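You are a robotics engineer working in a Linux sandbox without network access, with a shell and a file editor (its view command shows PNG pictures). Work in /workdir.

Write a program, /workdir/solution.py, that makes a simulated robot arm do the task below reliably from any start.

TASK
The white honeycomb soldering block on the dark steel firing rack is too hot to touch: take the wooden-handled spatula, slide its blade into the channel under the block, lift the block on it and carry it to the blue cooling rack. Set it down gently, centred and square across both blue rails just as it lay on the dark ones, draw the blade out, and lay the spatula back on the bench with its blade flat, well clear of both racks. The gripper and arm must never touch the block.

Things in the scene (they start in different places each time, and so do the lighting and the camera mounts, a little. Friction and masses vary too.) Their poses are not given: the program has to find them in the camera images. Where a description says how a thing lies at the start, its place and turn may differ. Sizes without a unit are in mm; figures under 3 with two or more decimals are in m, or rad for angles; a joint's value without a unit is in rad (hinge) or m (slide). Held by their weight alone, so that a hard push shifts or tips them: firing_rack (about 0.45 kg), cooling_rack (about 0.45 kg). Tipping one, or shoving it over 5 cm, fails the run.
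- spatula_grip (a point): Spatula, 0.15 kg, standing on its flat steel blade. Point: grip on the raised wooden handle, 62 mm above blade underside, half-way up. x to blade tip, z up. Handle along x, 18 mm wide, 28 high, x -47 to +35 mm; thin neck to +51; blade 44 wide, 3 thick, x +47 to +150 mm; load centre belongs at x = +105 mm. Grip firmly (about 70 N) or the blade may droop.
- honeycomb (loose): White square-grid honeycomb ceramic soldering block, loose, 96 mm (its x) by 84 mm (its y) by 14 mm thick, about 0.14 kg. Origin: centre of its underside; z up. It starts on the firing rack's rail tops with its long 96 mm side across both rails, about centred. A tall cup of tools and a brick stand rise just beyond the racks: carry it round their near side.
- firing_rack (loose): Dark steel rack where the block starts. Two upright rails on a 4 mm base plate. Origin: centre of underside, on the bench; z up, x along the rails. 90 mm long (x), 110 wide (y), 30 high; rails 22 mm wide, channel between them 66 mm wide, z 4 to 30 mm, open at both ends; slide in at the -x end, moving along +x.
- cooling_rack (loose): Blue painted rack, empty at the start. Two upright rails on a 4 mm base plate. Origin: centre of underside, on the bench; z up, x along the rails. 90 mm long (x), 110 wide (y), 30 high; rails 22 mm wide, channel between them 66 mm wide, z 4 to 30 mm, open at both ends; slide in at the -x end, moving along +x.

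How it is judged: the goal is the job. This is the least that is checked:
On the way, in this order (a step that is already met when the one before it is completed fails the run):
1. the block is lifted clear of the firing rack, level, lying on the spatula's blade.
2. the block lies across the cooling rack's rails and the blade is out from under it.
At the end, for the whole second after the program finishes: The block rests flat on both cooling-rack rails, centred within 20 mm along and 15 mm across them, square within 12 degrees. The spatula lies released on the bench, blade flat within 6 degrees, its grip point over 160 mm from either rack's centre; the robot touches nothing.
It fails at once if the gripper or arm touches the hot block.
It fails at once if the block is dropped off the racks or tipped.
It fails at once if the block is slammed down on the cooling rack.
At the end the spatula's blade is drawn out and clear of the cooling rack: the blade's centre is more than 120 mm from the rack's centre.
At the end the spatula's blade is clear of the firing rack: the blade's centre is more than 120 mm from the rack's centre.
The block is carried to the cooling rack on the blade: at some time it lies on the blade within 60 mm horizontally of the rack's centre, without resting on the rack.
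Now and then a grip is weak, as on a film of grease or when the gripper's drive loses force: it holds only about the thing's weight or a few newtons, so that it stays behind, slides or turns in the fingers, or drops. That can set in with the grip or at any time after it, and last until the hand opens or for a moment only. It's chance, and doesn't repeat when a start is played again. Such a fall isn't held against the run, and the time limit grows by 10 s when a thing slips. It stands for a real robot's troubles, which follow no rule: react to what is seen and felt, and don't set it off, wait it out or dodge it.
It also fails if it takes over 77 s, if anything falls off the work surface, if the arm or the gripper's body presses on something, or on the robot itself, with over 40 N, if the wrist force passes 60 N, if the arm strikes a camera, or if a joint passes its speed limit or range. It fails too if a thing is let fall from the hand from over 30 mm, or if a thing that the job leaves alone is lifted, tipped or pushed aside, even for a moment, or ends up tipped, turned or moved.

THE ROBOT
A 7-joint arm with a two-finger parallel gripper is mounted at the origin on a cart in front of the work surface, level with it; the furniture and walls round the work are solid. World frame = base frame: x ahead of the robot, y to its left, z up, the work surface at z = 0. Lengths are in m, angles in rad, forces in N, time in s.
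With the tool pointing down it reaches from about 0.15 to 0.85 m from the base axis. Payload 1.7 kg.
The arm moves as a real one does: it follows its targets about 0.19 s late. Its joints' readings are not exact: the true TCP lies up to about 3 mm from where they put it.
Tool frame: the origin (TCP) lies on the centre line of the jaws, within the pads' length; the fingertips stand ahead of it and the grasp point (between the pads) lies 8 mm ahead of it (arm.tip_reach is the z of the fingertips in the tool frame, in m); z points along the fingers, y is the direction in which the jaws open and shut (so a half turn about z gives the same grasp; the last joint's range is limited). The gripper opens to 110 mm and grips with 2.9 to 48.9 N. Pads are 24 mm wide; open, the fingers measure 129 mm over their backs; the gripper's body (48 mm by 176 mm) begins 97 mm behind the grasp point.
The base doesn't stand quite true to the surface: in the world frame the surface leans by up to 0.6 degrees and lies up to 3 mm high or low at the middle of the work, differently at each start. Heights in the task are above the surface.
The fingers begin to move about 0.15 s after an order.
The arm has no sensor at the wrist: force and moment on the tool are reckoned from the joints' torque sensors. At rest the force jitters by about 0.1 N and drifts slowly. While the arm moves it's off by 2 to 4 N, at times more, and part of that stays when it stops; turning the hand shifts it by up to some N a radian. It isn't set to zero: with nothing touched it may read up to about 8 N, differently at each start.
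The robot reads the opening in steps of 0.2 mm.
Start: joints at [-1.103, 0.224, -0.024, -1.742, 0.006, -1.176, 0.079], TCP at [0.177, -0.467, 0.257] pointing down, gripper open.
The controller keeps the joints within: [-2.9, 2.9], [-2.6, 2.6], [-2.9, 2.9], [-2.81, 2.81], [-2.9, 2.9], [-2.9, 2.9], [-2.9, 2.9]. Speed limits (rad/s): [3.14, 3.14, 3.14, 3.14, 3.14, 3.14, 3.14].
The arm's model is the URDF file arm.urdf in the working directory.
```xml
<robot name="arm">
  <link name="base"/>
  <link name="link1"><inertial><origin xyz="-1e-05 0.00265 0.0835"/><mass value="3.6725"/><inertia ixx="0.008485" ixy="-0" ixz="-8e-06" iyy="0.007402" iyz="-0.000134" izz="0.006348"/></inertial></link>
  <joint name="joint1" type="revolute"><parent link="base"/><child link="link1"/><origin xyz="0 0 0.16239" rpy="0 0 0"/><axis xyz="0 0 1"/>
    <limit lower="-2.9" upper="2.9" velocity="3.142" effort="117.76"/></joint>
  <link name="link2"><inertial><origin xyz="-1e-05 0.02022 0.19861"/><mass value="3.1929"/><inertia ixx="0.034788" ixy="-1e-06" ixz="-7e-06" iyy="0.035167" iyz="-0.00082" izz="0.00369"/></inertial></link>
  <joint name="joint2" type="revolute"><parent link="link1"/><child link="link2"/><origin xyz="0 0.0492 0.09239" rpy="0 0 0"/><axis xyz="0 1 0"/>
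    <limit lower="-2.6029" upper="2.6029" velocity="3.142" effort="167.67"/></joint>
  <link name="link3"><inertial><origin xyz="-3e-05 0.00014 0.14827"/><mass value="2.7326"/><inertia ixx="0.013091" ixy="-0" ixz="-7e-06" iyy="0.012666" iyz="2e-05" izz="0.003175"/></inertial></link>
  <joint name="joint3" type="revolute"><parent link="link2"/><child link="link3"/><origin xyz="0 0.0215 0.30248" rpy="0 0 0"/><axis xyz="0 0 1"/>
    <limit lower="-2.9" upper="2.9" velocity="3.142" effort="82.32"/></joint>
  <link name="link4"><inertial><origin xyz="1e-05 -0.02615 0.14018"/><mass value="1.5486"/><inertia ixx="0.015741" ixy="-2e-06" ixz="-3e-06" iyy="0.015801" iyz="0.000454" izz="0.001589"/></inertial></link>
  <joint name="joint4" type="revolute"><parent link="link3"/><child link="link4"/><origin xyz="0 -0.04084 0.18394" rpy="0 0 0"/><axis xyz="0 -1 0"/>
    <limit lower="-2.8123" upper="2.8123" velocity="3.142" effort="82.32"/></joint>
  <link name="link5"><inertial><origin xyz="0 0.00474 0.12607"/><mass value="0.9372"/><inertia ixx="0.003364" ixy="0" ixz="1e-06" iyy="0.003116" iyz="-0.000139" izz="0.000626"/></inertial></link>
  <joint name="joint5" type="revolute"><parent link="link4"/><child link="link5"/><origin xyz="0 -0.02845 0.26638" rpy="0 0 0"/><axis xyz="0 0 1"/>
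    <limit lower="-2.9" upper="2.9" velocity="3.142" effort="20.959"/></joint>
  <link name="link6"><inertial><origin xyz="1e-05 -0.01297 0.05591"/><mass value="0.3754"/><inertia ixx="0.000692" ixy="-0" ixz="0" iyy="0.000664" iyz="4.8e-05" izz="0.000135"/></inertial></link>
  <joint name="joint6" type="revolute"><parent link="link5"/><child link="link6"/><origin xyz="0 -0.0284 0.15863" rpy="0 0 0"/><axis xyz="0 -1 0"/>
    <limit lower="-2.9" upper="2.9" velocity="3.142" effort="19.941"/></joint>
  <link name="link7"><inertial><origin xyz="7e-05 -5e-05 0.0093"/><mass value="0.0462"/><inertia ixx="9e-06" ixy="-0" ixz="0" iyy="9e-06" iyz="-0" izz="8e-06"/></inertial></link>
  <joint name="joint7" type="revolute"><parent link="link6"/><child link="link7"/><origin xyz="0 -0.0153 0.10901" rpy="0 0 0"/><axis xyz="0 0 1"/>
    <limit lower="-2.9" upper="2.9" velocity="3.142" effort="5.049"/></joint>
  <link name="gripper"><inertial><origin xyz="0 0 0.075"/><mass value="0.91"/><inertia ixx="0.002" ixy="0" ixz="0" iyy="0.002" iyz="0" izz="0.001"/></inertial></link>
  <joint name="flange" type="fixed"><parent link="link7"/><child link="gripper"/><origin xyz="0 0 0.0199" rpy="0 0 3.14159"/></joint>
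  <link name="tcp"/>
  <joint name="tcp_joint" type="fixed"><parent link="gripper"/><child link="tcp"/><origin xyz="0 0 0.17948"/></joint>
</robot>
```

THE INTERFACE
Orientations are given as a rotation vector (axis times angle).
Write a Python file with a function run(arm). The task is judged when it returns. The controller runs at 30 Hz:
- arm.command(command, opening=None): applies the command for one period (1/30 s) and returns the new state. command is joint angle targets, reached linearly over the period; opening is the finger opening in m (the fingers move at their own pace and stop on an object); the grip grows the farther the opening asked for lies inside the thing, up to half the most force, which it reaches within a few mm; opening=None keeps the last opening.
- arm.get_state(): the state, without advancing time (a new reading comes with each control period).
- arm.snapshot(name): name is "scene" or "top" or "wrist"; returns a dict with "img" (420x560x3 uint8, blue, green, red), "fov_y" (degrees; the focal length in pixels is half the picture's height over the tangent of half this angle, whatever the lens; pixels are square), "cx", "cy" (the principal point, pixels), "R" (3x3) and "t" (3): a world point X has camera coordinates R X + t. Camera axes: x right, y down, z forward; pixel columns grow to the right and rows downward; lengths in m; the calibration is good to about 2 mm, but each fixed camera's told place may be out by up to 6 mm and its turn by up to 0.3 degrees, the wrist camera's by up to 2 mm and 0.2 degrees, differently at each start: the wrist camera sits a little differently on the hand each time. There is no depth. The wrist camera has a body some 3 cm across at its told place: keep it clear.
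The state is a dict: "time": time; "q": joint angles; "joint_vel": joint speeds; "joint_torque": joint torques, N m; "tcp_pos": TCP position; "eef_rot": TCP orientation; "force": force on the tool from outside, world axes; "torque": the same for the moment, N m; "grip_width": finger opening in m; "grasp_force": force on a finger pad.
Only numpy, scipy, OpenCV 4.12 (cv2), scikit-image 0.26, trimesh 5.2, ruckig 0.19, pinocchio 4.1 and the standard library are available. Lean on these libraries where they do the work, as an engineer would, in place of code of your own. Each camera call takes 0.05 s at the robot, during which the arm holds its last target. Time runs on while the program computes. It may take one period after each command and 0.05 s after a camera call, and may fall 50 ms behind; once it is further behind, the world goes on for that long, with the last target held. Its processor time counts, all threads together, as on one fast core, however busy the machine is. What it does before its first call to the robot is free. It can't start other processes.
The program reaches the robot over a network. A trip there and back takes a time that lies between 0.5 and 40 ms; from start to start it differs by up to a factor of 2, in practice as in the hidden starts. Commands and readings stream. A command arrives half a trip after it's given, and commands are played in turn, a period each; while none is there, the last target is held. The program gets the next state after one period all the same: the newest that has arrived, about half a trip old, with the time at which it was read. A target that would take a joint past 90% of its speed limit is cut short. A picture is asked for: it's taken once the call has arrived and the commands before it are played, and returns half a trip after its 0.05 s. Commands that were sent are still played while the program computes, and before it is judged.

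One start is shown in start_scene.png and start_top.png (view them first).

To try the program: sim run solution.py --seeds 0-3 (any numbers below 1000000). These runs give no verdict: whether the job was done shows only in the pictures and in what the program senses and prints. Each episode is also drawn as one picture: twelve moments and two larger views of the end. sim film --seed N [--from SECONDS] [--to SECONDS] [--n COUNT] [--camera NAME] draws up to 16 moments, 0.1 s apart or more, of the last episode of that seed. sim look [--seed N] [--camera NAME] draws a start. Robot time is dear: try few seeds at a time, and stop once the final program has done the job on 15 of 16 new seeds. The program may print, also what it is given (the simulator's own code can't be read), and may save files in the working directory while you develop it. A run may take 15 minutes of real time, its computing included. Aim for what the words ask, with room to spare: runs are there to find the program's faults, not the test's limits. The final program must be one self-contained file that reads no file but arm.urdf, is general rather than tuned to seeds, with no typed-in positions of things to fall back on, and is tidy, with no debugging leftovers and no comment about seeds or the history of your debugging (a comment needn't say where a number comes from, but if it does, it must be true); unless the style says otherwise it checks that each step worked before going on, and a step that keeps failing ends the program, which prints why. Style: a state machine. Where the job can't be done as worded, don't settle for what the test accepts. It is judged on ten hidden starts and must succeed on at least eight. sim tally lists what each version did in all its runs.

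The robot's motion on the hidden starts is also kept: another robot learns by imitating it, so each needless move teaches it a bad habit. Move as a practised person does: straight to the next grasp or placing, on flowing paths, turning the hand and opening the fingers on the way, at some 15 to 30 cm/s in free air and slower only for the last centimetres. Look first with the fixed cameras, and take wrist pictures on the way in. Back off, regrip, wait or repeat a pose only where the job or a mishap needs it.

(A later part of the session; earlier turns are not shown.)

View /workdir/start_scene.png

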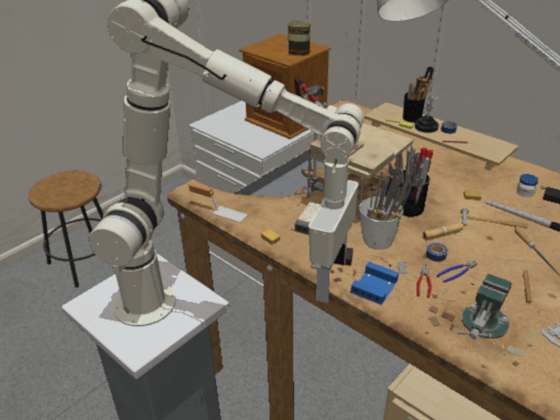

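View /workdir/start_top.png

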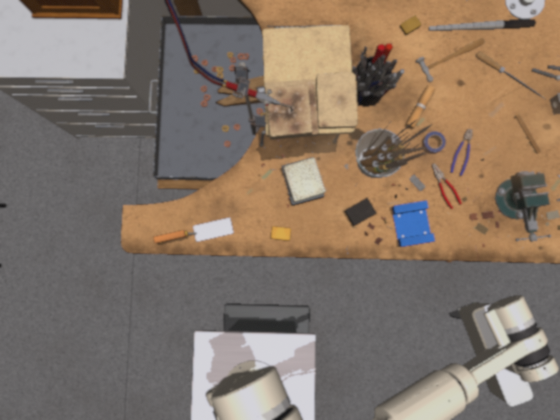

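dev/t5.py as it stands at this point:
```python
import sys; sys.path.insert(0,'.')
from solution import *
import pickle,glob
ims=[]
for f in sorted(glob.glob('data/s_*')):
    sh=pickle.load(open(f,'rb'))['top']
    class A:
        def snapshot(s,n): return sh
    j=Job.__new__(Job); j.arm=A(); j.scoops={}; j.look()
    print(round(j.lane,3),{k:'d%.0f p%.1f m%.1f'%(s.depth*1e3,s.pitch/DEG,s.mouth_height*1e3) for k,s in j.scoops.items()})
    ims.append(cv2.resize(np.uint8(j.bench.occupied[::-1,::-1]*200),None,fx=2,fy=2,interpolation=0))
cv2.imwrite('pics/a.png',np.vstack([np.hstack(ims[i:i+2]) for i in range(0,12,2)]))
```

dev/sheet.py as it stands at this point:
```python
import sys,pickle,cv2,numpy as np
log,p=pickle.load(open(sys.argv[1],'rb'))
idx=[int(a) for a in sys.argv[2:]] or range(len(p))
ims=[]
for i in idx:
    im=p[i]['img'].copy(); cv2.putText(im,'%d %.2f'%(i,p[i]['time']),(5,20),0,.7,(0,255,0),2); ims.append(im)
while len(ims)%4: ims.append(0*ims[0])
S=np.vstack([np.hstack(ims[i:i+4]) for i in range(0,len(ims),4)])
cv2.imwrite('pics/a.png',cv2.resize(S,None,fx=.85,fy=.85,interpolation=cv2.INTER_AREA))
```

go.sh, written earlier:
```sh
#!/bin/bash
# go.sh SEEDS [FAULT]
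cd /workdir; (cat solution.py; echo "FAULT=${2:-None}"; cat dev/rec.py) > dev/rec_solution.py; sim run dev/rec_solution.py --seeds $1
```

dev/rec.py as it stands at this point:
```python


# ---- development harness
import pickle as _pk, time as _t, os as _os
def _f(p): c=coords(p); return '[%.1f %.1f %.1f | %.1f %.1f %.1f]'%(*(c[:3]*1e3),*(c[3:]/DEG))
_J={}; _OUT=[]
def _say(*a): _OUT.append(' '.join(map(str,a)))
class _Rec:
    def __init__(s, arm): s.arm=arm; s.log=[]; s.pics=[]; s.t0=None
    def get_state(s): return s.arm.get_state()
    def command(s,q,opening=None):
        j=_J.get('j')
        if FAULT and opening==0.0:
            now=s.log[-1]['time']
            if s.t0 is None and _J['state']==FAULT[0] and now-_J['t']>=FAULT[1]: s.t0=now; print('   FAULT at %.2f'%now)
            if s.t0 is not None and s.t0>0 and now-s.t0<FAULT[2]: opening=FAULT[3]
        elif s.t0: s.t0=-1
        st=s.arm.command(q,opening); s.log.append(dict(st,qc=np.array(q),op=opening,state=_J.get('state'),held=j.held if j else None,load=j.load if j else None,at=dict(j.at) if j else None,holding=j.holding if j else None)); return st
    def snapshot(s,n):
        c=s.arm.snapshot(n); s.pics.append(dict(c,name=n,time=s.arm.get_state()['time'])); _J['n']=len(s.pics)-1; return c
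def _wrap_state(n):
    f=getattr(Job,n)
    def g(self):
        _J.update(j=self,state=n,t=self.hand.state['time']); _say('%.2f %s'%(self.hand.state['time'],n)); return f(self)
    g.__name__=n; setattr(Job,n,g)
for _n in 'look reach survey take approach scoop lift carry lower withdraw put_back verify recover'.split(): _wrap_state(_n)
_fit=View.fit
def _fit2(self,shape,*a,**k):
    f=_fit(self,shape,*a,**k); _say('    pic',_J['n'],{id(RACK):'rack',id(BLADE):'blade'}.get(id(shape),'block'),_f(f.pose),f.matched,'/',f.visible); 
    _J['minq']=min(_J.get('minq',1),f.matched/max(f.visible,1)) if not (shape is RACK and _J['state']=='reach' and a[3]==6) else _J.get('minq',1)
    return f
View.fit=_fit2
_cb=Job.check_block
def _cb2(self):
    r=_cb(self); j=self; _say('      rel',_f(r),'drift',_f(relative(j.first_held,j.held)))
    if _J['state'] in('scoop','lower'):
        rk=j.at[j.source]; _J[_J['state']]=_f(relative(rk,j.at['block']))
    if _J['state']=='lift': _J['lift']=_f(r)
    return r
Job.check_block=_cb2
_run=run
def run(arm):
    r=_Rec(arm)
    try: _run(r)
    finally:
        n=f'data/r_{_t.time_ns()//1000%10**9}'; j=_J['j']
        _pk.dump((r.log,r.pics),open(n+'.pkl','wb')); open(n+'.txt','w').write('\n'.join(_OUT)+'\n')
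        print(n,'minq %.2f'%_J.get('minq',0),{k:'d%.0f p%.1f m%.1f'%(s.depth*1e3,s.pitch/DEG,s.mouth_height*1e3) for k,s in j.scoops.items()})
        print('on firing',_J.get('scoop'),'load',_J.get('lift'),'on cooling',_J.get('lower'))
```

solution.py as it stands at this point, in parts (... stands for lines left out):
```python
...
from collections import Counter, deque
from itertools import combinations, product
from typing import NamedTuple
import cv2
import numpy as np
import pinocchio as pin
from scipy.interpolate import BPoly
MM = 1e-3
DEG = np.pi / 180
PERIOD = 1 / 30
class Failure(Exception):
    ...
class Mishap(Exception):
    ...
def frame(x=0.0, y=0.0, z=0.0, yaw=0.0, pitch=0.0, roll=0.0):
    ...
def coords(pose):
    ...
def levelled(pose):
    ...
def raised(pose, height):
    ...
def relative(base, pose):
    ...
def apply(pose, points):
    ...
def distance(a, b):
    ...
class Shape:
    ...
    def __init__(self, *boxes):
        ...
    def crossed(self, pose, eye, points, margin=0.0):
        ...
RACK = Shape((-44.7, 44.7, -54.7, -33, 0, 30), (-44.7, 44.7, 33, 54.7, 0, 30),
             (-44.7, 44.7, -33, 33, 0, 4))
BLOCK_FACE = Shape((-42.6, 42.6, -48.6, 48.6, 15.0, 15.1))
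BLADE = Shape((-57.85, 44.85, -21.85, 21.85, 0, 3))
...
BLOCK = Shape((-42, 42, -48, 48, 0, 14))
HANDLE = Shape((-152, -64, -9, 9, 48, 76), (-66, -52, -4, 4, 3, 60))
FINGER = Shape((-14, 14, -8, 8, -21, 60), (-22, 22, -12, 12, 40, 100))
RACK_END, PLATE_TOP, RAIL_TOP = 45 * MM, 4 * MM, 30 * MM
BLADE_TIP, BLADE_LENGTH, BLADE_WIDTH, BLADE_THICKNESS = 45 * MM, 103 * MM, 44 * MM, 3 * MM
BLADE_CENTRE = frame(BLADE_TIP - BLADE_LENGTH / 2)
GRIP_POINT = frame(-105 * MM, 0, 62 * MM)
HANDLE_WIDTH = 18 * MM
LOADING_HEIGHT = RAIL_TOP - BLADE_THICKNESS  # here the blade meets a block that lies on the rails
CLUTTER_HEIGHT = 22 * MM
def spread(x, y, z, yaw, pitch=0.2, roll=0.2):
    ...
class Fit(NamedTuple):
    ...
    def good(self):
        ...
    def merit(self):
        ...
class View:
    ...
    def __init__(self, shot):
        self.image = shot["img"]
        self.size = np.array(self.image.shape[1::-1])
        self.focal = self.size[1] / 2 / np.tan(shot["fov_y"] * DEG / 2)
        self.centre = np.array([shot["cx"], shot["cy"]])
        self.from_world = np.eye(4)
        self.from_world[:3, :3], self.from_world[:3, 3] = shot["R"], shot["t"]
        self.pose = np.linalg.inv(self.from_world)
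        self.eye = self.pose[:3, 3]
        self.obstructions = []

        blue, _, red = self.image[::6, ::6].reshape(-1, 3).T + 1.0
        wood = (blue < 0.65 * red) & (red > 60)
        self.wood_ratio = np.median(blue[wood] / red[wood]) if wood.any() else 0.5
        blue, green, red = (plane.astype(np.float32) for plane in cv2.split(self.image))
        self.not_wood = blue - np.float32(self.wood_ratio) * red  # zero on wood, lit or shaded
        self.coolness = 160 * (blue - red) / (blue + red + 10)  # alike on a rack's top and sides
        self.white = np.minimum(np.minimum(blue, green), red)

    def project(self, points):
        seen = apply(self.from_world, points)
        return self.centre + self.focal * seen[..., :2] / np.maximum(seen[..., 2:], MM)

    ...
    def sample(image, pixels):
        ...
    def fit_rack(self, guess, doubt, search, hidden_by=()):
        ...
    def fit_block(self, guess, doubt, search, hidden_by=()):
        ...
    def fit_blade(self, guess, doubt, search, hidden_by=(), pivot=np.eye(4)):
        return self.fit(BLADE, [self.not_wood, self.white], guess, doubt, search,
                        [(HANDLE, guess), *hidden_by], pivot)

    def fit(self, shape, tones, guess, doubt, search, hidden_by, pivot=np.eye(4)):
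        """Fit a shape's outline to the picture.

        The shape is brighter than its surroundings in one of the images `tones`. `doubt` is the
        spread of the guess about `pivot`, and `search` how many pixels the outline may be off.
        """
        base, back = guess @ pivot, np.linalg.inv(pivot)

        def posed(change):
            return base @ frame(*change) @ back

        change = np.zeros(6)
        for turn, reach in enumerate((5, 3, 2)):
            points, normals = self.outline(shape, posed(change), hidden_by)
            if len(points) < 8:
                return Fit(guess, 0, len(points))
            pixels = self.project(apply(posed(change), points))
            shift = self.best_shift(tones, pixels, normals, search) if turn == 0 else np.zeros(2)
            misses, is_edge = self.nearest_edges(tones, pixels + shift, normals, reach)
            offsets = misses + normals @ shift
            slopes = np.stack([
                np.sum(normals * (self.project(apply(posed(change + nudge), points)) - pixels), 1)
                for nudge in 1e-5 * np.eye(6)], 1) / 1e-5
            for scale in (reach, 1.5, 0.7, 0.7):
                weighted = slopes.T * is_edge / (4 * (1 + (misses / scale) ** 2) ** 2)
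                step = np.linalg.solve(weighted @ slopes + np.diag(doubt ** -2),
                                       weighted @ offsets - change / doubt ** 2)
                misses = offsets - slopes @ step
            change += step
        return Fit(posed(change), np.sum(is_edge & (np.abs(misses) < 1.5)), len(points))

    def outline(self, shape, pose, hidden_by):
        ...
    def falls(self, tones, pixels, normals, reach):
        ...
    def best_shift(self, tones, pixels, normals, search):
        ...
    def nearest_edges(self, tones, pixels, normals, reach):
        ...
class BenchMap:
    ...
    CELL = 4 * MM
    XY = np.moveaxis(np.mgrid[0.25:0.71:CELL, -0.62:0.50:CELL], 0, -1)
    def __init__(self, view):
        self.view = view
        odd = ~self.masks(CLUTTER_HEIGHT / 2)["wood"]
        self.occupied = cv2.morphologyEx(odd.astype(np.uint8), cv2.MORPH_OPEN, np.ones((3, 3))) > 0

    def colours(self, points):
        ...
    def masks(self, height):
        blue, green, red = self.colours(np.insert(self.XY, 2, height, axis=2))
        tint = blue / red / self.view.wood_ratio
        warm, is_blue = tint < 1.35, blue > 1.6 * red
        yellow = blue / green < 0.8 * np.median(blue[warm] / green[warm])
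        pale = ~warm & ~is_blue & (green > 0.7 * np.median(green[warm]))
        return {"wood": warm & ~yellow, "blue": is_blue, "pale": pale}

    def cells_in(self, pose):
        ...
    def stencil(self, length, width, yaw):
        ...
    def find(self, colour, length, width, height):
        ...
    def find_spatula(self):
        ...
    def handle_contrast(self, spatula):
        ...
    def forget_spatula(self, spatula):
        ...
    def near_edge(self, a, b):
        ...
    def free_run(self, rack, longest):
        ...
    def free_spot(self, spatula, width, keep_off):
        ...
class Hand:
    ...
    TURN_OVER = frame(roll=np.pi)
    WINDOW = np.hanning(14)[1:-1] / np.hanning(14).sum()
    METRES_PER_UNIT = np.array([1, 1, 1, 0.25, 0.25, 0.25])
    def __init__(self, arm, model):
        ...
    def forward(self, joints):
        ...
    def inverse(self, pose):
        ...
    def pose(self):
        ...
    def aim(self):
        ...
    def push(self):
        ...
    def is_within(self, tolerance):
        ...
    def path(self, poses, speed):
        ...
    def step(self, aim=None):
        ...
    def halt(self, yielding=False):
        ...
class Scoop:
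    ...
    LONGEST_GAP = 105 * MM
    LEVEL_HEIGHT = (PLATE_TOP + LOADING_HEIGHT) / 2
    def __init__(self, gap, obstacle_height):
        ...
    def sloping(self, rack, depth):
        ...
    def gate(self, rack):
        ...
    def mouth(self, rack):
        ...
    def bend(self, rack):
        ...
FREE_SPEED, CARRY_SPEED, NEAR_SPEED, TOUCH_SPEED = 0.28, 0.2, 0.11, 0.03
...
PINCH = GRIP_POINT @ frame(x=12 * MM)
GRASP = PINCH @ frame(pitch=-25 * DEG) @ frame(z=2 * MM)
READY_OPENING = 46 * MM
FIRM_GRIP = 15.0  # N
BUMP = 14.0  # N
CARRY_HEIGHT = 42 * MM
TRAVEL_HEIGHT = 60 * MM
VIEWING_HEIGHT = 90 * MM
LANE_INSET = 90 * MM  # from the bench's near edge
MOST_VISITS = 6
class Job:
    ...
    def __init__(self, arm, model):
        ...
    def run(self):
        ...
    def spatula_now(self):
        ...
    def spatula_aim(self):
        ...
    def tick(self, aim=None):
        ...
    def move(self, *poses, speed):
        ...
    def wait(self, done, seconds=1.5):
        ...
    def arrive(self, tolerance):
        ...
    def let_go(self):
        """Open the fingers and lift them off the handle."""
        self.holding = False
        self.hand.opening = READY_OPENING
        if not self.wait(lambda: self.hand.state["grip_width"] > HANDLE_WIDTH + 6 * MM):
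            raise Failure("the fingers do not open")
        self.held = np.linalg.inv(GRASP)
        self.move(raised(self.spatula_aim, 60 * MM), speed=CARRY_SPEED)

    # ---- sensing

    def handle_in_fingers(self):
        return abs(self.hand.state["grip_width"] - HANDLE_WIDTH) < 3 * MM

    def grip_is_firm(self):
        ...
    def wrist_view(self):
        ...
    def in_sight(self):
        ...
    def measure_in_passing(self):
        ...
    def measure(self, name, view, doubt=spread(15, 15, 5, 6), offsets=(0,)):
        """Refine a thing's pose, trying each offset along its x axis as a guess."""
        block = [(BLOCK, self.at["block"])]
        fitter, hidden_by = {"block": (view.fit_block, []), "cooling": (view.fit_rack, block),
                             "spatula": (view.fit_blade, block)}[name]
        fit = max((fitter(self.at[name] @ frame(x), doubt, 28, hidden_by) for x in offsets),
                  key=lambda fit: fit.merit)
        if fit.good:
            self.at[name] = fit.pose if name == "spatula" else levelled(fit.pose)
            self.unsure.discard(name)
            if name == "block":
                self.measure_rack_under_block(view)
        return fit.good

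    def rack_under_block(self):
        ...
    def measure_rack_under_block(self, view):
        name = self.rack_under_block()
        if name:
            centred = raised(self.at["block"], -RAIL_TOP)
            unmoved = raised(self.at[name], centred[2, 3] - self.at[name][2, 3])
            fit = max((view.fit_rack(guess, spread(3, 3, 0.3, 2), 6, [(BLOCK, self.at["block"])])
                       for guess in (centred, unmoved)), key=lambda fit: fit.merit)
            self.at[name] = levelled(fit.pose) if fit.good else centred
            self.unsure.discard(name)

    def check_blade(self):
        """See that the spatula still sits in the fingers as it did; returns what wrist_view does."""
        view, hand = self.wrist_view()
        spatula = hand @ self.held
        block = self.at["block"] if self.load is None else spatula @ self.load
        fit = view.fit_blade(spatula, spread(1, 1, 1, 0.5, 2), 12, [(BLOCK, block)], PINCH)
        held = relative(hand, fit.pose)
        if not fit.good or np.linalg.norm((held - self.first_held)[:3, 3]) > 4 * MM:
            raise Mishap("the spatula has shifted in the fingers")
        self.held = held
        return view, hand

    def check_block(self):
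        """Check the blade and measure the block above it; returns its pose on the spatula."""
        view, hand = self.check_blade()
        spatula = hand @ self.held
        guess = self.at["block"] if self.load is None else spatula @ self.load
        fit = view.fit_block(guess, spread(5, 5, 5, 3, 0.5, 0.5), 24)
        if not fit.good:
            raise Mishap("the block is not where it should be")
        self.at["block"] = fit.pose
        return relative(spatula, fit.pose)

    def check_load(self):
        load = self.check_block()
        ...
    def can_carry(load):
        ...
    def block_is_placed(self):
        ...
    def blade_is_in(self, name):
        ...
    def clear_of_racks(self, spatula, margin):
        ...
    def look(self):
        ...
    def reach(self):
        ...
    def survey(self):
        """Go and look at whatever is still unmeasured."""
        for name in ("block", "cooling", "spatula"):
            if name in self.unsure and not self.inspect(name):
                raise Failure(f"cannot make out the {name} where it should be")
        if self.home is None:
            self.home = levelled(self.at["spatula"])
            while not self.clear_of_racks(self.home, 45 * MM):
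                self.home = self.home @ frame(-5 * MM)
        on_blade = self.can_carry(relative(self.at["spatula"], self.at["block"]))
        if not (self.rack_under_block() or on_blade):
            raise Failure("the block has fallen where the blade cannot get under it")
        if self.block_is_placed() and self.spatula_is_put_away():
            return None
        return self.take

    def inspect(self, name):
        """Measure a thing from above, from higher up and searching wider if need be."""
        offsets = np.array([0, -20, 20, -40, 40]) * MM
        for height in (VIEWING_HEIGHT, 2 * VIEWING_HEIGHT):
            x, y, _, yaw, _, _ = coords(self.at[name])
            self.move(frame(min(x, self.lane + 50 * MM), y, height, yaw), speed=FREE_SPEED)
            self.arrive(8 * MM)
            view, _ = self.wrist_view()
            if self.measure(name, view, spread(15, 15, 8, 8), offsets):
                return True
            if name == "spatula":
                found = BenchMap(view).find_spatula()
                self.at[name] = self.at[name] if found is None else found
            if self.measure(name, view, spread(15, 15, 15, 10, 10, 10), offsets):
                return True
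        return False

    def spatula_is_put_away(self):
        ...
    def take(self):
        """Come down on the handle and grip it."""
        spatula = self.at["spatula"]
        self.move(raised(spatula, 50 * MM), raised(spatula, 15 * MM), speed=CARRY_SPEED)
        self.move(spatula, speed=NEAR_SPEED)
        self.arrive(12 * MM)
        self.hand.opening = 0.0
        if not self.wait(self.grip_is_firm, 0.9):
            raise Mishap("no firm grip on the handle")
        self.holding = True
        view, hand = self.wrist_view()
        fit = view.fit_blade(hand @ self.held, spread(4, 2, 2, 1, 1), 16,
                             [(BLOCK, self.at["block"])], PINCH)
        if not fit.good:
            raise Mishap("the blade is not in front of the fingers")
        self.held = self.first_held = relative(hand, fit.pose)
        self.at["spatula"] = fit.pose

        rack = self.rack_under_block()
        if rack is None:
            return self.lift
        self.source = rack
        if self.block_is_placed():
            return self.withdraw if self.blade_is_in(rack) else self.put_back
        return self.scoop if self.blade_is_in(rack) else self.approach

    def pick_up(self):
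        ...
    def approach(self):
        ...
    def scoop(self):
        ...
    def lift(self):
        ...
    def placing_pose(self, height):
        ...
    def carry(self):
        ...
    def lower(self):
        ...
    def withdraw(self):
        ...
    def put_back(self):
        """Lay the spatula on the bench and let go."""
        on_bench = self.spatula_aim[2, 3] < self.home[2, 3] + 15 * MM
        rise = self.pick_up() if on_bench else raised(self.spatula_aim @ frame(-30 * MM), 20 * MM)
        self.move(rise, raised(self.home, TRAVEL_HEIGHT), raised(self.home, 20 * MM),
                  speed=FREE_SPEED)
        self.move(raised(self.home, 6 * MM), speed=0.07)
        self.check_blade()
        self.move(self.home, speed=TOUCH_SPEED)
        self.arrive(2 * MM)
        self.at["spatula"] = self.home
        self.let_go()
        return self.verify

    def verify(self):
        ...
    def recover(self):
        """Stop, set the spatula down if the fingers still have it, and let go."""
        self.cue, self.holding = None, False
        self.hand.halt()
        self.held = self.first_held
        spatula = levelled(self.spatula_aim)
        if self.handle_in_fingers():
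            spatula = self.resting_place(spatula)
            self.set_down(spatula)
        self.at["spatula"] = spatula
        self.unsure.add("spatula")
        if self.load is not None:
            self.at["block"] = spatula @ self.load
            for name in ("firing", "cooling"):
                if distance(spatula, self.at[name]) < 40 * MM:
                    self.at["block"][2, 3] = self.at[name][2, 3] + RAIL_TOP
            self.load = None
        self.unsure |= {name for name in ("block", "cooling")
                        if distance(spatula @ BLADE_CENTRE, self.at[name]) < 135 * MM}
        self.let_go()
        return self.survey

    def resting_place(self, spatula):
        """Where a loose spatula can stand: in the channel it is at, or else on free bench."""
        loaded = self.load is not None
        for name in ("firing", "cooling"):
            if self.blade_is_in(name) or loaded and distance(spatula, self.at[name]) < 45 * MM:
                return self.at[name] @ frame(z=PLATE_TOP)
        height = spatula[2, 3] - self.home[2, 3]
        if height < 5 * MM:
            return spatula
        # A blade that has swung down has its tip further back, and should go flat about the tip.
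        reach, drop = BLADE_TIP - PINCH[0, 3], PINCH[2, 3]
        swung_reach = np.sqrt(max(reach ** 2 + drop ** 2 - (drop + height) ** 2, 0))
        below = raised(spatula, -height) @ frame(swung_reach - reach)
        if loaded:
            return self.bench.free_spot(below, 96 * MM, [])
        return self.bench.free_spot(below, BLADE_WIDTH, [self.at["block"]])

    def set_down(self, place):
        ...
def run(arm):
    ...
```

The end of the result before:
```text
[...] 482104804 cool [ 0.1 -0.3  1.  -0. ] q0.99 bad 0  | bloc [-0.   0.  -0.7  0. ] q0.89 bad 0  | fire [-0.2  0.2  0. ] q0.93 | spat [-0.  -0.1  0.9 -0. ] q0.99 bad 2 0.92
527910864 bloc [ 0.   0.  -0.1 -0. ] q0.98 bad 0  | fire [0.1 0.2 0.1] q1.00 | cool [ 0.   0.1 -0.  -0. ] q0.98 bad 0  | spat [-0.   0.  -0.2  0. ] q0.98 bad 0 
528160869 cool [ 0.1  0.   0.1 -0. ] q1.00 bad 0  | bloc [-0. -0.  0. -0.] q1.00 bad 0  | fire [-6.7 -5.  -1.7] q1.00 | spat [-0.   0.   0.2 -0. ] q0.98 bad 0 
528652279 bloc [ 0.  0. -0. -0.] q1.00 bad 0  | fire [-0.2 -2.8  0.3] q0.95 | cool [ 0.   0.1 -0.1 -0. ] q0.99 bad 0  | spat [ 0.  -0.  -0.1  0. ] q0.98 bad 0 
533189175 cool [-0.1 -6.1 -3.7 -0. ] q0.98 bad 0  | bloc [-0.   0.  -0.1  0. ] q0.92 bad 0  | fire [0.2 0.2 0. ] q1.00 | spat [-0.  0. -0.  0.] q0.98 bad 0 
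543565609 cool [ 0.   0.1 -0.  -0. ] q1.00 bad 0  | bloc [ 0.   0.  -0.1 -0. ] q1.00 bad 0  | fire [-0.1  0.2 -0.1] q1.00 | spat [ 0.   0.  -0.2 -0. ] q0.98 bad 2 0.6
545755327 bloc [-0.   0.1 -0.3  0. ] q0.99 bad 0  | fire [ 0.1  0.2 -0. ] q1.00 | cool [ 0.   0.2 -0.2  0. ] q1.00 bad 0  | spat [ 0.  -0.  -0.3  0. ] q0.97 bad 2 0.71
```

```bash
cd /workdir; cat > dev/t7.py <<'E'
import sys; sys.path.insert(0,'.'); sys.path.insert(0,'dev')
from solution import *
import pickle
ims=[]
for n,i in (('528160869',2),('528160869',3),('528652279',2),('528652279',3)):
    log,p=pickle.load(open(f'data/r_{n}.pkl','rb')); at=[s for s in log if s['state']=='take'][0]['at']; v=View(p[i]); b=at['block']
    u=v.project(b[:3,3])
    if not(90<u[0]<470 and 55<u[1]<200): continue
    r=v.fit_rack(raised(b,-.03),spread(3,3,.3,2),8,[(BLOCK,b)]); print(r.matched,r.visible)
    x0,y0=np.maximum(np.int32(u-[110,95]),0); s=4; row=[]
    for src in (v.image,cv2.cvtColor(np.uint8(np.clip(v.coolness*2+160,0,255)),cv2.COLOR_GRAY2BGR)):
        im=cv2.resize(src[y0:y0+190,x0:x0+220],None,fx=s,fy=s,interpolation=0)
        for po,col in((at['firing'],(0,255,0)),(r.pose,(0,0,255))):
            for q in v.project(apply(po,v.outline(RACK,po,[(BLOCK,b)])[0])): cv2.circle(im,tuple(np.int32((q-[x0,y0]+.5)*s)),2,col,-1)
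        row.append(im)
    ims.append(np.hstack(row))
cv2.imwrite('pics/a.png',np.vstack(ims))
E
python3 dev/t7.py
```

View /workdir/pics/a.png

```text
113 113
55 58
```

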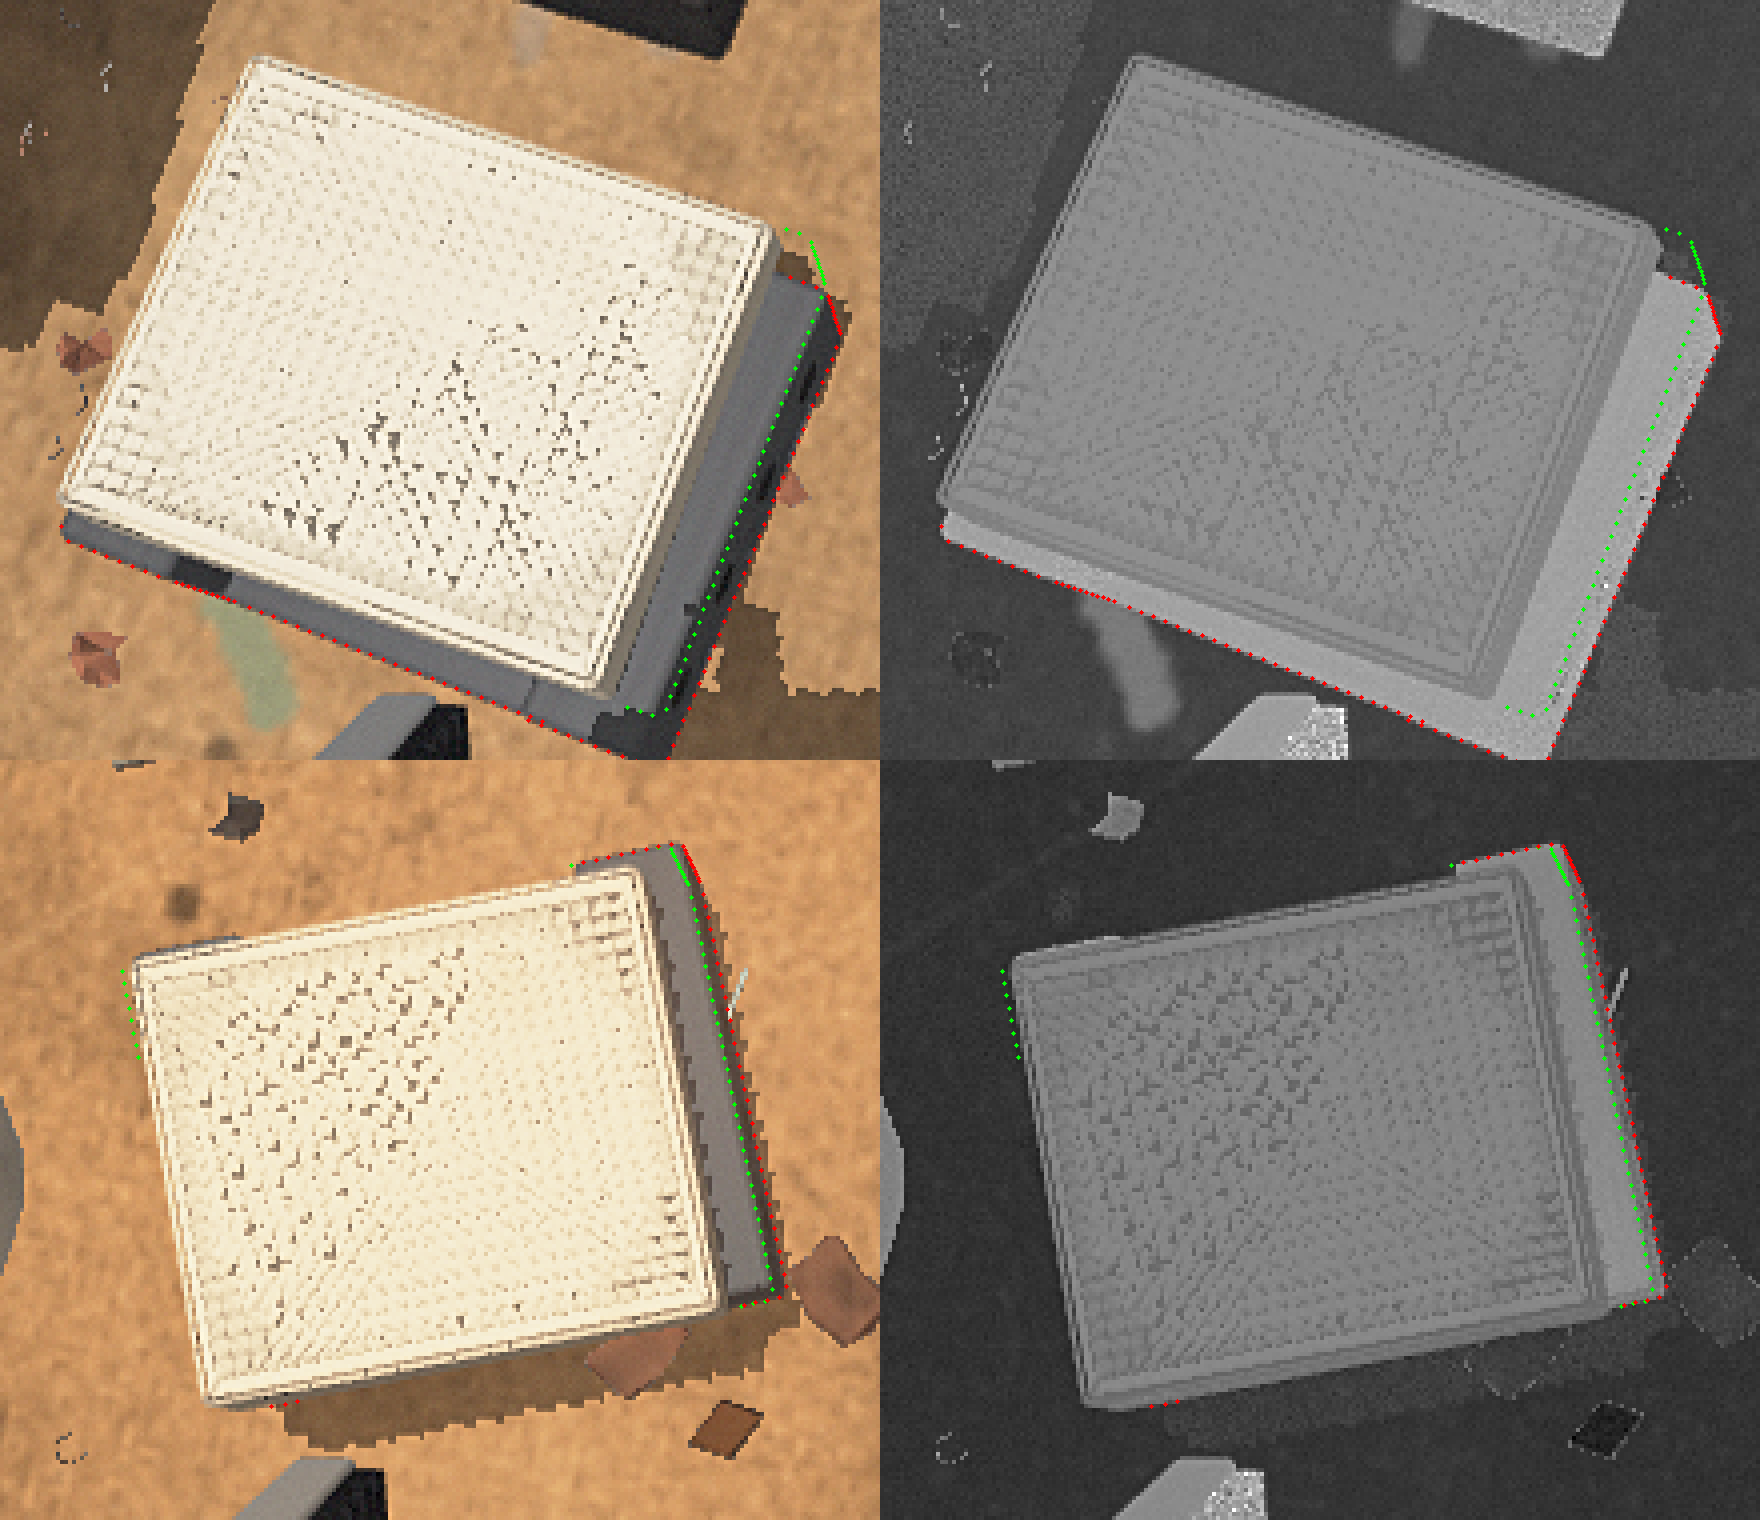

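```bash
cd /workdir; python3 - <<'E'
s=open('solution.py').read()
def rep(a,b):
    global s
    assert s.count(a)==1,(s.count(a),a)
    s=s.replace(a,b)
rep('''        blue, _, red = self.image[::6, ::6].reshape(-1, 3).T + 1.0
        wood = (blue < 0.65 * red) & (red > 60)
        self.wood_ratio = np.median(blue[wood] / red[wood]) if wood.any() else 0.5
        blue, green, red = (plane.astype(np.float32) for plane in cv2.split(self.image))
        self.not_wood = blue - np.float32(self.wood_ratio) * red  # zero on wood, lit or shaded
        self.coolness = 160 * (blue - red) / (blue + red + 10)  # alike on a rack's top and sides
''','''        blue, green, red = (plane.astype(np.float32) for plane in cv2.split(self.image))
        self.coolness = 200 * (blue - red) / (blue + red + 10)  # the same in light and shade
''')
rep("[self.not_wood, self.white]","[self.coolness, self.white / 2]")
rep('''        self.view = view
        odd =''','''        self.view = view
        blue, _, red = view.image[::4, ::4].reshape(-1, 3).T + 1.0
        self.wood_tint = np.median((blue / red)[(blue < 0.65 * red) & (red > 60)])
        odd =''')
rep('''        tint = blue / red / self.view.wood_ratio
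        warm, is_blue = tint < 1.35, blue > 1.6 * red
''','''        warm, is_blue = blue < 1.35 * self.wood_tint * red, blue > 1.6 * red
''')
rep("enumerate((5, 3, 2))","enumerate((6, 4, 3, 2))")
rep("spread(3, 3, 0.3, 2), 6, [(BLOCK","spread(5, 5, 0.3, 3), 12, [(BLOCK")
rep("doubt, 28, hidden_by)","doubt, 32, hidden_by)")
rep('''        """Open the fingers and lift them off the handle."""
''','')
rep('''        self.held = np.linalg.inv(GRASP)
        self.move(raised(self.spatula_aim, 60 * MM), speed=CARRY_SPEED)
''','''        self.held = np.linalg.inv(GRASP)

    def rise_to(self, height):
        """Go straight up, if the hand is lower than that."""
        shortfall = height - self.spatula_aim[2, 3]
        if shortfall > 0:
            self.move(raised(self.spatula_aim, shortfall), speed=CARRY_SPEED)
''')
rep('''        """Measure a thing from above, from higher up and searching wider if need be."""
        offsets = np.array([0, -20, 20, -40, 40]) * MM
        for height''','''        """Measure a thing from here; failing that from above, searching wider as need be."""
        offsets = np.array([0, -15, 15, -30, 30]) * MM
        if distance(self.spatula_now, self.at[name]) < 60 * MM:
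            if self.measure(name, self.wrist_view()[0], spread(15, 15, 5, 8), offsets):
                return True
        self.rise_to(TRAVEL_HEIGHT)
        for height''')
rep('''        if self.block_is_placed() and self.spatula_is_put_away():
            return None
''','''        if self.block_is_placed() and self.spatula_is_put_away():
            self.rise_to(TRAVEL_HEIGHT - 10 * MM)
            return None
''')
rep('''        self.move(raised(spatula, 50 * MM), raised(spatula, 15 * MM), speed=CARRY_SPEED)
        self.move(spatula, speed=NEAR_SPEED)
''','''        x, y, z, yaw, _, _ = np.abs(coords(relative(spatula, self.spatula_aim)))
        astride = x < 35 * MM and y < 8 * MM and z < 20 * MM and yaw < 10 * DEG
        if not astride:
            self.rise_to(spatula[2, 3] + 45 * MM)
            self.move(raised(spatula, 50 * MM), raised(spatula, 15 * MM), speed=CARRY_SPEED)
        self.move(spatula, speed=NEAR_SPEED)
''')
rep('''        self.let_go()
        return self.verify
''','''        self.let_go()
        self.rise_to(TRAVEL_HEIGHT)
        return self.verify
''')
rep('''        self.at["block"] = fit.pose
        return relative(spatula, fit.pose)
''','''        self.at["block"] = fit.pose
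        if self.load is None:
            self.measure_rack_under_block(view)
        return relative(spatula, fit.pose)
''')
rep('''        if self.handle_in_fingers():
            spatula = self.resting_place''','''        if self.handle_in_fingers() and spatula[2, 3] > self.at["spatula"][2, 3] + 4 * MM:
            spatula = self.resting_place''')
rep('''        height = spatula[2, 3] - self.home[2, 3]
        if height < 5 * MM:
            return spatula
''','''        height = spatula[2, 3] - self.home[2, 3]
''')
open('solution.py','w').write(s)
r=open('dev/rec.py').read()
r=r.replace("st=s.arm.command(q,opening); s.log","st=s.arm.command(q,opening)\n        if FAULT and len(FAULT)>4 and s.t0 and s.t0>0 and st['grasp_force']>0.1: st=dict(st,grasp_force=24.0)\n        s.log")
r=r.replace("_J['minq']=min(_J.get('minq',1),f.matched/max(f.visible,1)) if not (shape is RACK and _J['state']=='reach' and a[3]==6) else _J.get('minq',1)","_J['minq']=min(_J.get('minq',1),f.matched/max(f.visible,1)) if not (shape is RACK and a[3]==12) else _J.get('minq',1)")
open('dev/rec.py','w').write(r)
E
sed -i 's/spread(3,3,.3,2),8/spread(5,5,.3,3),12/' dev/t6.py; python3 dev/t6.py; python3 dev/t5.py | sort | uniq -c | wc -l; dev/go.sh 9 | grep -v -e printed -e drawn;  cat $(ls -tr data/r_*.txt | tail -1)
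```

```text
456183273 bloc [-0.  -0.  -0.7 -0. ] q0.97 bad 0  | fire [-0.3 -0.2  0.2] q0.99 | cool [-0.5 -0.6  2.3 -0. ] q0.99 bad 0  | spat [-0.1 -0.   2.2 -0. ] q0.98 bad 0 
482104804 cool [ 0.1 -0.3  1.  -0. ] q0.99 bad 0  | bloc [ 0.   0.  -0.7  0. ] q0.89 bad 0  | fire [-0.2  0.2 -0. ] q0.94 | spat [-0.2 -0.1  2.4  0. ] q0.99 bad 1 0.72
527910864 bloc [ 0.   0.1 -0.2 -0. ] q0.98 bad 0  | fire [0.1 0.2 0.1] q1.00 | cool [ 0.   0.1 -0.  -0. ] q0.98 bad 0  | spat [-0.  -0.   0.5 -0. ] q0.98 bad 0 
528160869 cool [0.1 0.  0.1 0. ] q1.00 bad 0  | bloc [ 0.  0. -0. -0.] q1.00 bad 0  | fire [-6.7 -5.  -1.7] q1.00 | spat [-0.  0.  1. -0.] q0.98 bad 0 
528652279 bloc [ 0.   0.  -0.1 -0. ] q1.00 bad 0  | fire [-0.1 -2.8  0.3] q0.97 | cool [ 0.   0.1 -0.1 -0. ] q0.99 bad 0  | spat [-0.   0.   1.1 -0. ] q0.99 bad 0 
533189175 cool [-0.1 -6.1 -3.7 -0. ] q0.98 bad 0  | bloc [-0.   0.  -0.1 -0. ] q0.92 bad 0  | fire [0.2 0.2 0. ] q1.00 | spat [ 0.  -0.2  1.7  0. ] q0.98 bad 0 
543565609 cool [ 0.   0.1 -0.  -0. ] q1.00 bad 0  | bloc [ 0.   0.  -0.1 -0. ] q1.00 bad 0  | fire [-0.1  0.2 -0.1] q1.00 | spat [-0.  -0.1  0.9  0. ] q0.98 bad 1 0.64
545755327 bloc [-0.   0.1 -0.3  0. ] q0.99 bad 0  | fire [-0.   0.2  0. ] q1.00 | cool [ 0.   0.2 -0.2  0. ] q1.00 bad 0  | spat [-0.   0.   0.3  0. ] q0.98 bad 2 0.72
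6
seed 9: ran (17.47 s, 0.21 s of it while the program computed)
  peaks (forces smoothed over 0.04 s; joint_speed as a share of its limit): {'wrist_N': 3.36, 'joint_speed': 0.42}
    Done: the block is on the cooling rack and the spatula is back on the bench.
    data/r_669923674 minq 0.93 {'firing': 'd25 p13.0 m18.3', 'cooling': 'd14 p9.1 m16.6'}
    on firing [-0.9 0.1 29.9 | -3.0 -0.1 -0.1] load [0.6 -1.1 2.8 | -2.7 -0.3 -0.0] on cooling [-0.8 1.2 30.0 | -0.1 -0.0 -0.2]
1 run
0.00 look
0.00 reach
    pic 2 block [476.2 -306.6 28.7 | -80.0 -0.0 -0.0] 123 / 128
    pic 2 rack [476.5 -307.4 -1.3 | -77.3 0.0 0.0] 71 / 82
    pic 2 rack [476.5 -307.4 -1.4 | -77.3 0.0 0.0] 77 / 83
    pic 3 rack [475.2 -115.0 -4.2 | -73.4 0.0 0.0] 180 / 194
    pic 4 blade [431.8 205.1 -2.0 | -84.8 0.0 -0.0] 103 / 106
3.76 survey
3.76 take
    pic 5 blade [431.3 203.8 -3.3 | -84.7 0.4 0.0] 99 / 99
5.04 approach
    pic 6 blade [430.5 201.5 16.2 | -84.5 0.4 -0.1] 100 / 100
    pic 7 blade [445.9 -170.2 48.7 | -77.6 12.5 -0.1] 100 / 100
7.68 scoop
    pic 8 blade [476.3 -304.5 14.4 | -77.3 0.7 -0.0] 18 / 19
    pic 8 block [475.2 -307.6 27.2 | -79.9 -0.1 -0.1] 136 / 136
    pic 8 rack [475.3 -308.5 -2.8 | -76.9 -0.1 -0.1] 106 / 125
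    pic 8 rack [475.3 -308.5 -2.8 | -76.9 0.0 -0.0] 105 / 124
      rel [2.6 -1.8 12.8 | -2.6 -0.8 -0.0] drift [0.1 0.1 -0.7 | 0.0 0.1 0.0]
8.78 lift
    pic 9 blade [476.2 -306.4 33.6 | -77.3 0.1 -0.0] 15 / 15
    pic 9 block [475.2 -307.3 36.4 | -79.9 -0.2 -0.0] 142 / 142
      rel [0.6 -1.1 2.8 | -2.7 -0.3 -0.0] drift [-0.0 0.1 -1.0 | 0.1 0.2 -0.0]
9.67 carry
    pic 10 blade [457.4 -230.9 38.9 | -74.6 0.0 0.0] 15 / 15
    pic 10 block [456.5 -231.8 41.6 | -77.2 -0.4 -0.0] 142 / 142
      rel [0.6 -1.1 2.7 | -2.6 -0.5 -0.1] drift [0.0 0.1 -1.0 | 0.0 0.2 0.0]
10.83 lower
    pic 11 blade [476.2 -113.7 13.6 | -70.7 -0.0 -0.0] 17 / 17
    pic 11 block [475.6 -115.3 26.5 | -73.4 -0.0 -0.2] 142 / 142
    pic 11 rack [474.6 -116.4 -3.5 | -73.3 -0.0 -0.2] 115 / 134
    pic 11 rack [474.7 -116.4 -3.5 | -73.3 0.0 -0.0] 115 / 134
      rel [1.2 -1.1 12.9 | -2.8 -0.0 -0.1] drift [0.1 0.1 -1.1 | 0.0 0.2 0.0]
11.87 withdraw
    pic 12 blade [449.5 -34.7 19.8 | -73.4 8.6 -0.1] 84 / 84
13.08 put_back
    pic 13 blade [433.1 173.8 41.9 | -82.5 1.7 0.1] 100 / 100
15.48 verify
    pic 14 blade [432.1 205.9 -3.9 | -84.7 0.1 -0.1] 100 / 100
    pic 15 block [483.9 -114.8 26.6 | -73.4 -0.0 -0.2] 142 / 142
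    pic 15 rack [483.3 -115.3 -3.5 | -73.3 -0.0 0.0] 197 / 197
15.98 survey
```

```bash
cd /workdir; python3 - <<'E'
s=open('solution.py').read()
def rep(a,b):
    global s
    assert s.count(a)==1,(s.count(a),a)
    s=s.replace(a,b)
rep("if turn == 0 else np.zeros(2)","if turn < 2 else np.zeros(2)")
rep('''        self.held = held
        return view, hand
''','''        self.held = held
        view.obstructions += [(BLADE, fit.pose), (HANDLE, fit.pose)]
        return view, hand
''')
rep('''        fit = view.fit_block(guess, spread(5, 5, 5, 3, 0.5, 0.5), 24)
''','''        fit = view.fit_block(guess, spread(5, 5, 5, 3, 0.5, 0.5), 24)
''')
# the blade lies under the block, so it must not count as hiding it
rep("        view.obstructions += [(BLADE, fit.pose), (HANDLE, fit.pose)]\n","")
rep('''        if self.load is None:
            self.measure_rack_under_block(view)
''','''        if self.load is None:
            view.obstructions += [(BLADE, spatula), (HANDLE, spatula)]
            self.measure_rack_under_block(view)
''')
open('solution.py','w').write(s)
E
python3 dev/t6.py | grep -o 'bad [0-9]* [0-9.]*' | sort | uniq -c
dev/go.sh 10 '("approach",1.0,99,0.0177)' | grep -v printed;  cat $(ls -tr data/r_*.txt | tail -1) | sed -n 10,45p; python3 dev/sheet.py $(ls -tr data/r_*.pkl | tail -1) 6 7 8 9 10 11 12 13
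```

View /workdir/pics/a.png

```text
     24 bad 0 
      1 bad 1 0.64
      1 bad 1 0.97
      1 bad 4 0.96
seed 10: ran (24.31 s, 0.21 s of it while the program computed)
  peaks (forces smoothed over 0.04 s; joint_speed as a share of its limit): {'wrist_N': 4.45, 'joint_speed': 0.39}
       FAULT at 5.78
    6.1 s, approach: the grip gave way
    Done: the block is on the cooling rack and the spatula is back on the bench.
    data/r_711503175 minq 0.25 {'firing': 'd45 p9.1 m19.1', 'cooling': 'd8 p9.1 m16.1'}
    on firing [-1.2 1.3 29.9 | 1.4 0.2 -0.1] load [-0.2 0.8 2.1 | 1.5 0.2 -0.1] on cooling [-0.3 0.4 30.0 | -0.1 0.2 -0.1]
seed 10 drawn, picture: /workdir/pics/film_26_10.png
1 run
    pic 5 blade [432.3 115.4 -2.0 | -77.5 0.2 0.1] 100 / 100
4.78 approach
    pic 6 blade [431.0 113.9 13.2 | -77.4 0.3 -0.2] 99 / 99
6.11 recover
8.38 survey
    pic 7 rack [500.1 -109.3 -4.0 | -86.7 0.0 -0.0] 194 / 194
    pic 7 rack [500.1 -109.3 -4.0 | -86.7 0.0 -0.0] 194 / 194
    pic 7 rack [500.1 -109.3 -4.1 | -86.7 0.0 -0.0] 194 / 194
    pic 7 rack [497.2 -59.6 -3.4 | -86.8 -0.0 0.0] 33 / 133
    pic 7 rack [500.1 -109.3 -4.1 | -86.7 0.0 -0.0] 194 / 194
    pic 8 blade [440.4 -9.1 -3.2 | -77.4 0.0 0.0] 101 / 101
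    pic 8 blade [440.4 -9.1 -3.3 | -77.4 0.0 0.0] 110 / 112
    pic 8 blade [440.4 -9.1 -3.3 | -77.4 0.0 0.0] 101 / 101
    pic 8 blade [436.5 8.5 -2.8 | -77.4 -0.0 0.0] 67 / 112
    pic 8 blade [448.1 -43.5 -2.5 | -77.4 -0.0 0.0] 56 / 101
10.59 take
    pic 9 blade [441.2 -9.3 -2.5 | -77.8 0.0 0.1] 100 / 100
11.97 approach
    pic 10 blade [439.8 -10.9 13.0 | -77.8 0.2 -0.2] 99 / 99
    pic 11 blade [475.0 -267.6 42.1 | -78.5 8.8 0.0] 99 / 99
14.36 scoop
    pic 12 blade [503.4 -403.8 11.7 | -78.3 0.5 -0.0] 17 / 17
    pic 12 block [503.4 -406.1 24.8 | -77.0 0.2 -0.1] 142 / 142
    pic 12 rack [502.3 -407.5 -5.1 | -78.4 0.2 -0.1] 103 / 103
    pic 12 rack [502.4 -407.6 -5.1 | -78.4 0.0 -0.0] 103 / 103
      rel [2.1 -0.5 13.1 | 1.3 -0.3 -0.1] drift [-0.1 0.0 -0.2 | -0.0 0.1 0.0]
15.26 lift
    pic 13 blade [503.4 -405.8 32.4 | -78.3 0.3 0.0] 14 / 14
    pic 13 block [504.1 -405.5 34.5 | -76.8 0.4 -0.1] 142 / 142
      rel [-0.2 0.8 2.1 | 1.5 0.2 -0.1] drift [-0.3 0.2 -0.7 | 0.0 0.4 0.0]
16.18 carry
    pic 14 blade [457.7 -223.7 38.0 | -84.3 0.2 0.1] 13 / 13
    pic 14 block [458.4 -223.5 40.3 | -82.8 0.4 -0.1] 142 / 142
      rel [-0.1 0.8 2.4 | 1.5 0.3 -0.2] drift [-0.4 0.3 -0.8 | 0.0 0.5 0.0]
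17.94 lower
    pic 15 blade [499.4 -109.7 14.2 | -88.2 -0.2 -0.0] 15 / 15
```

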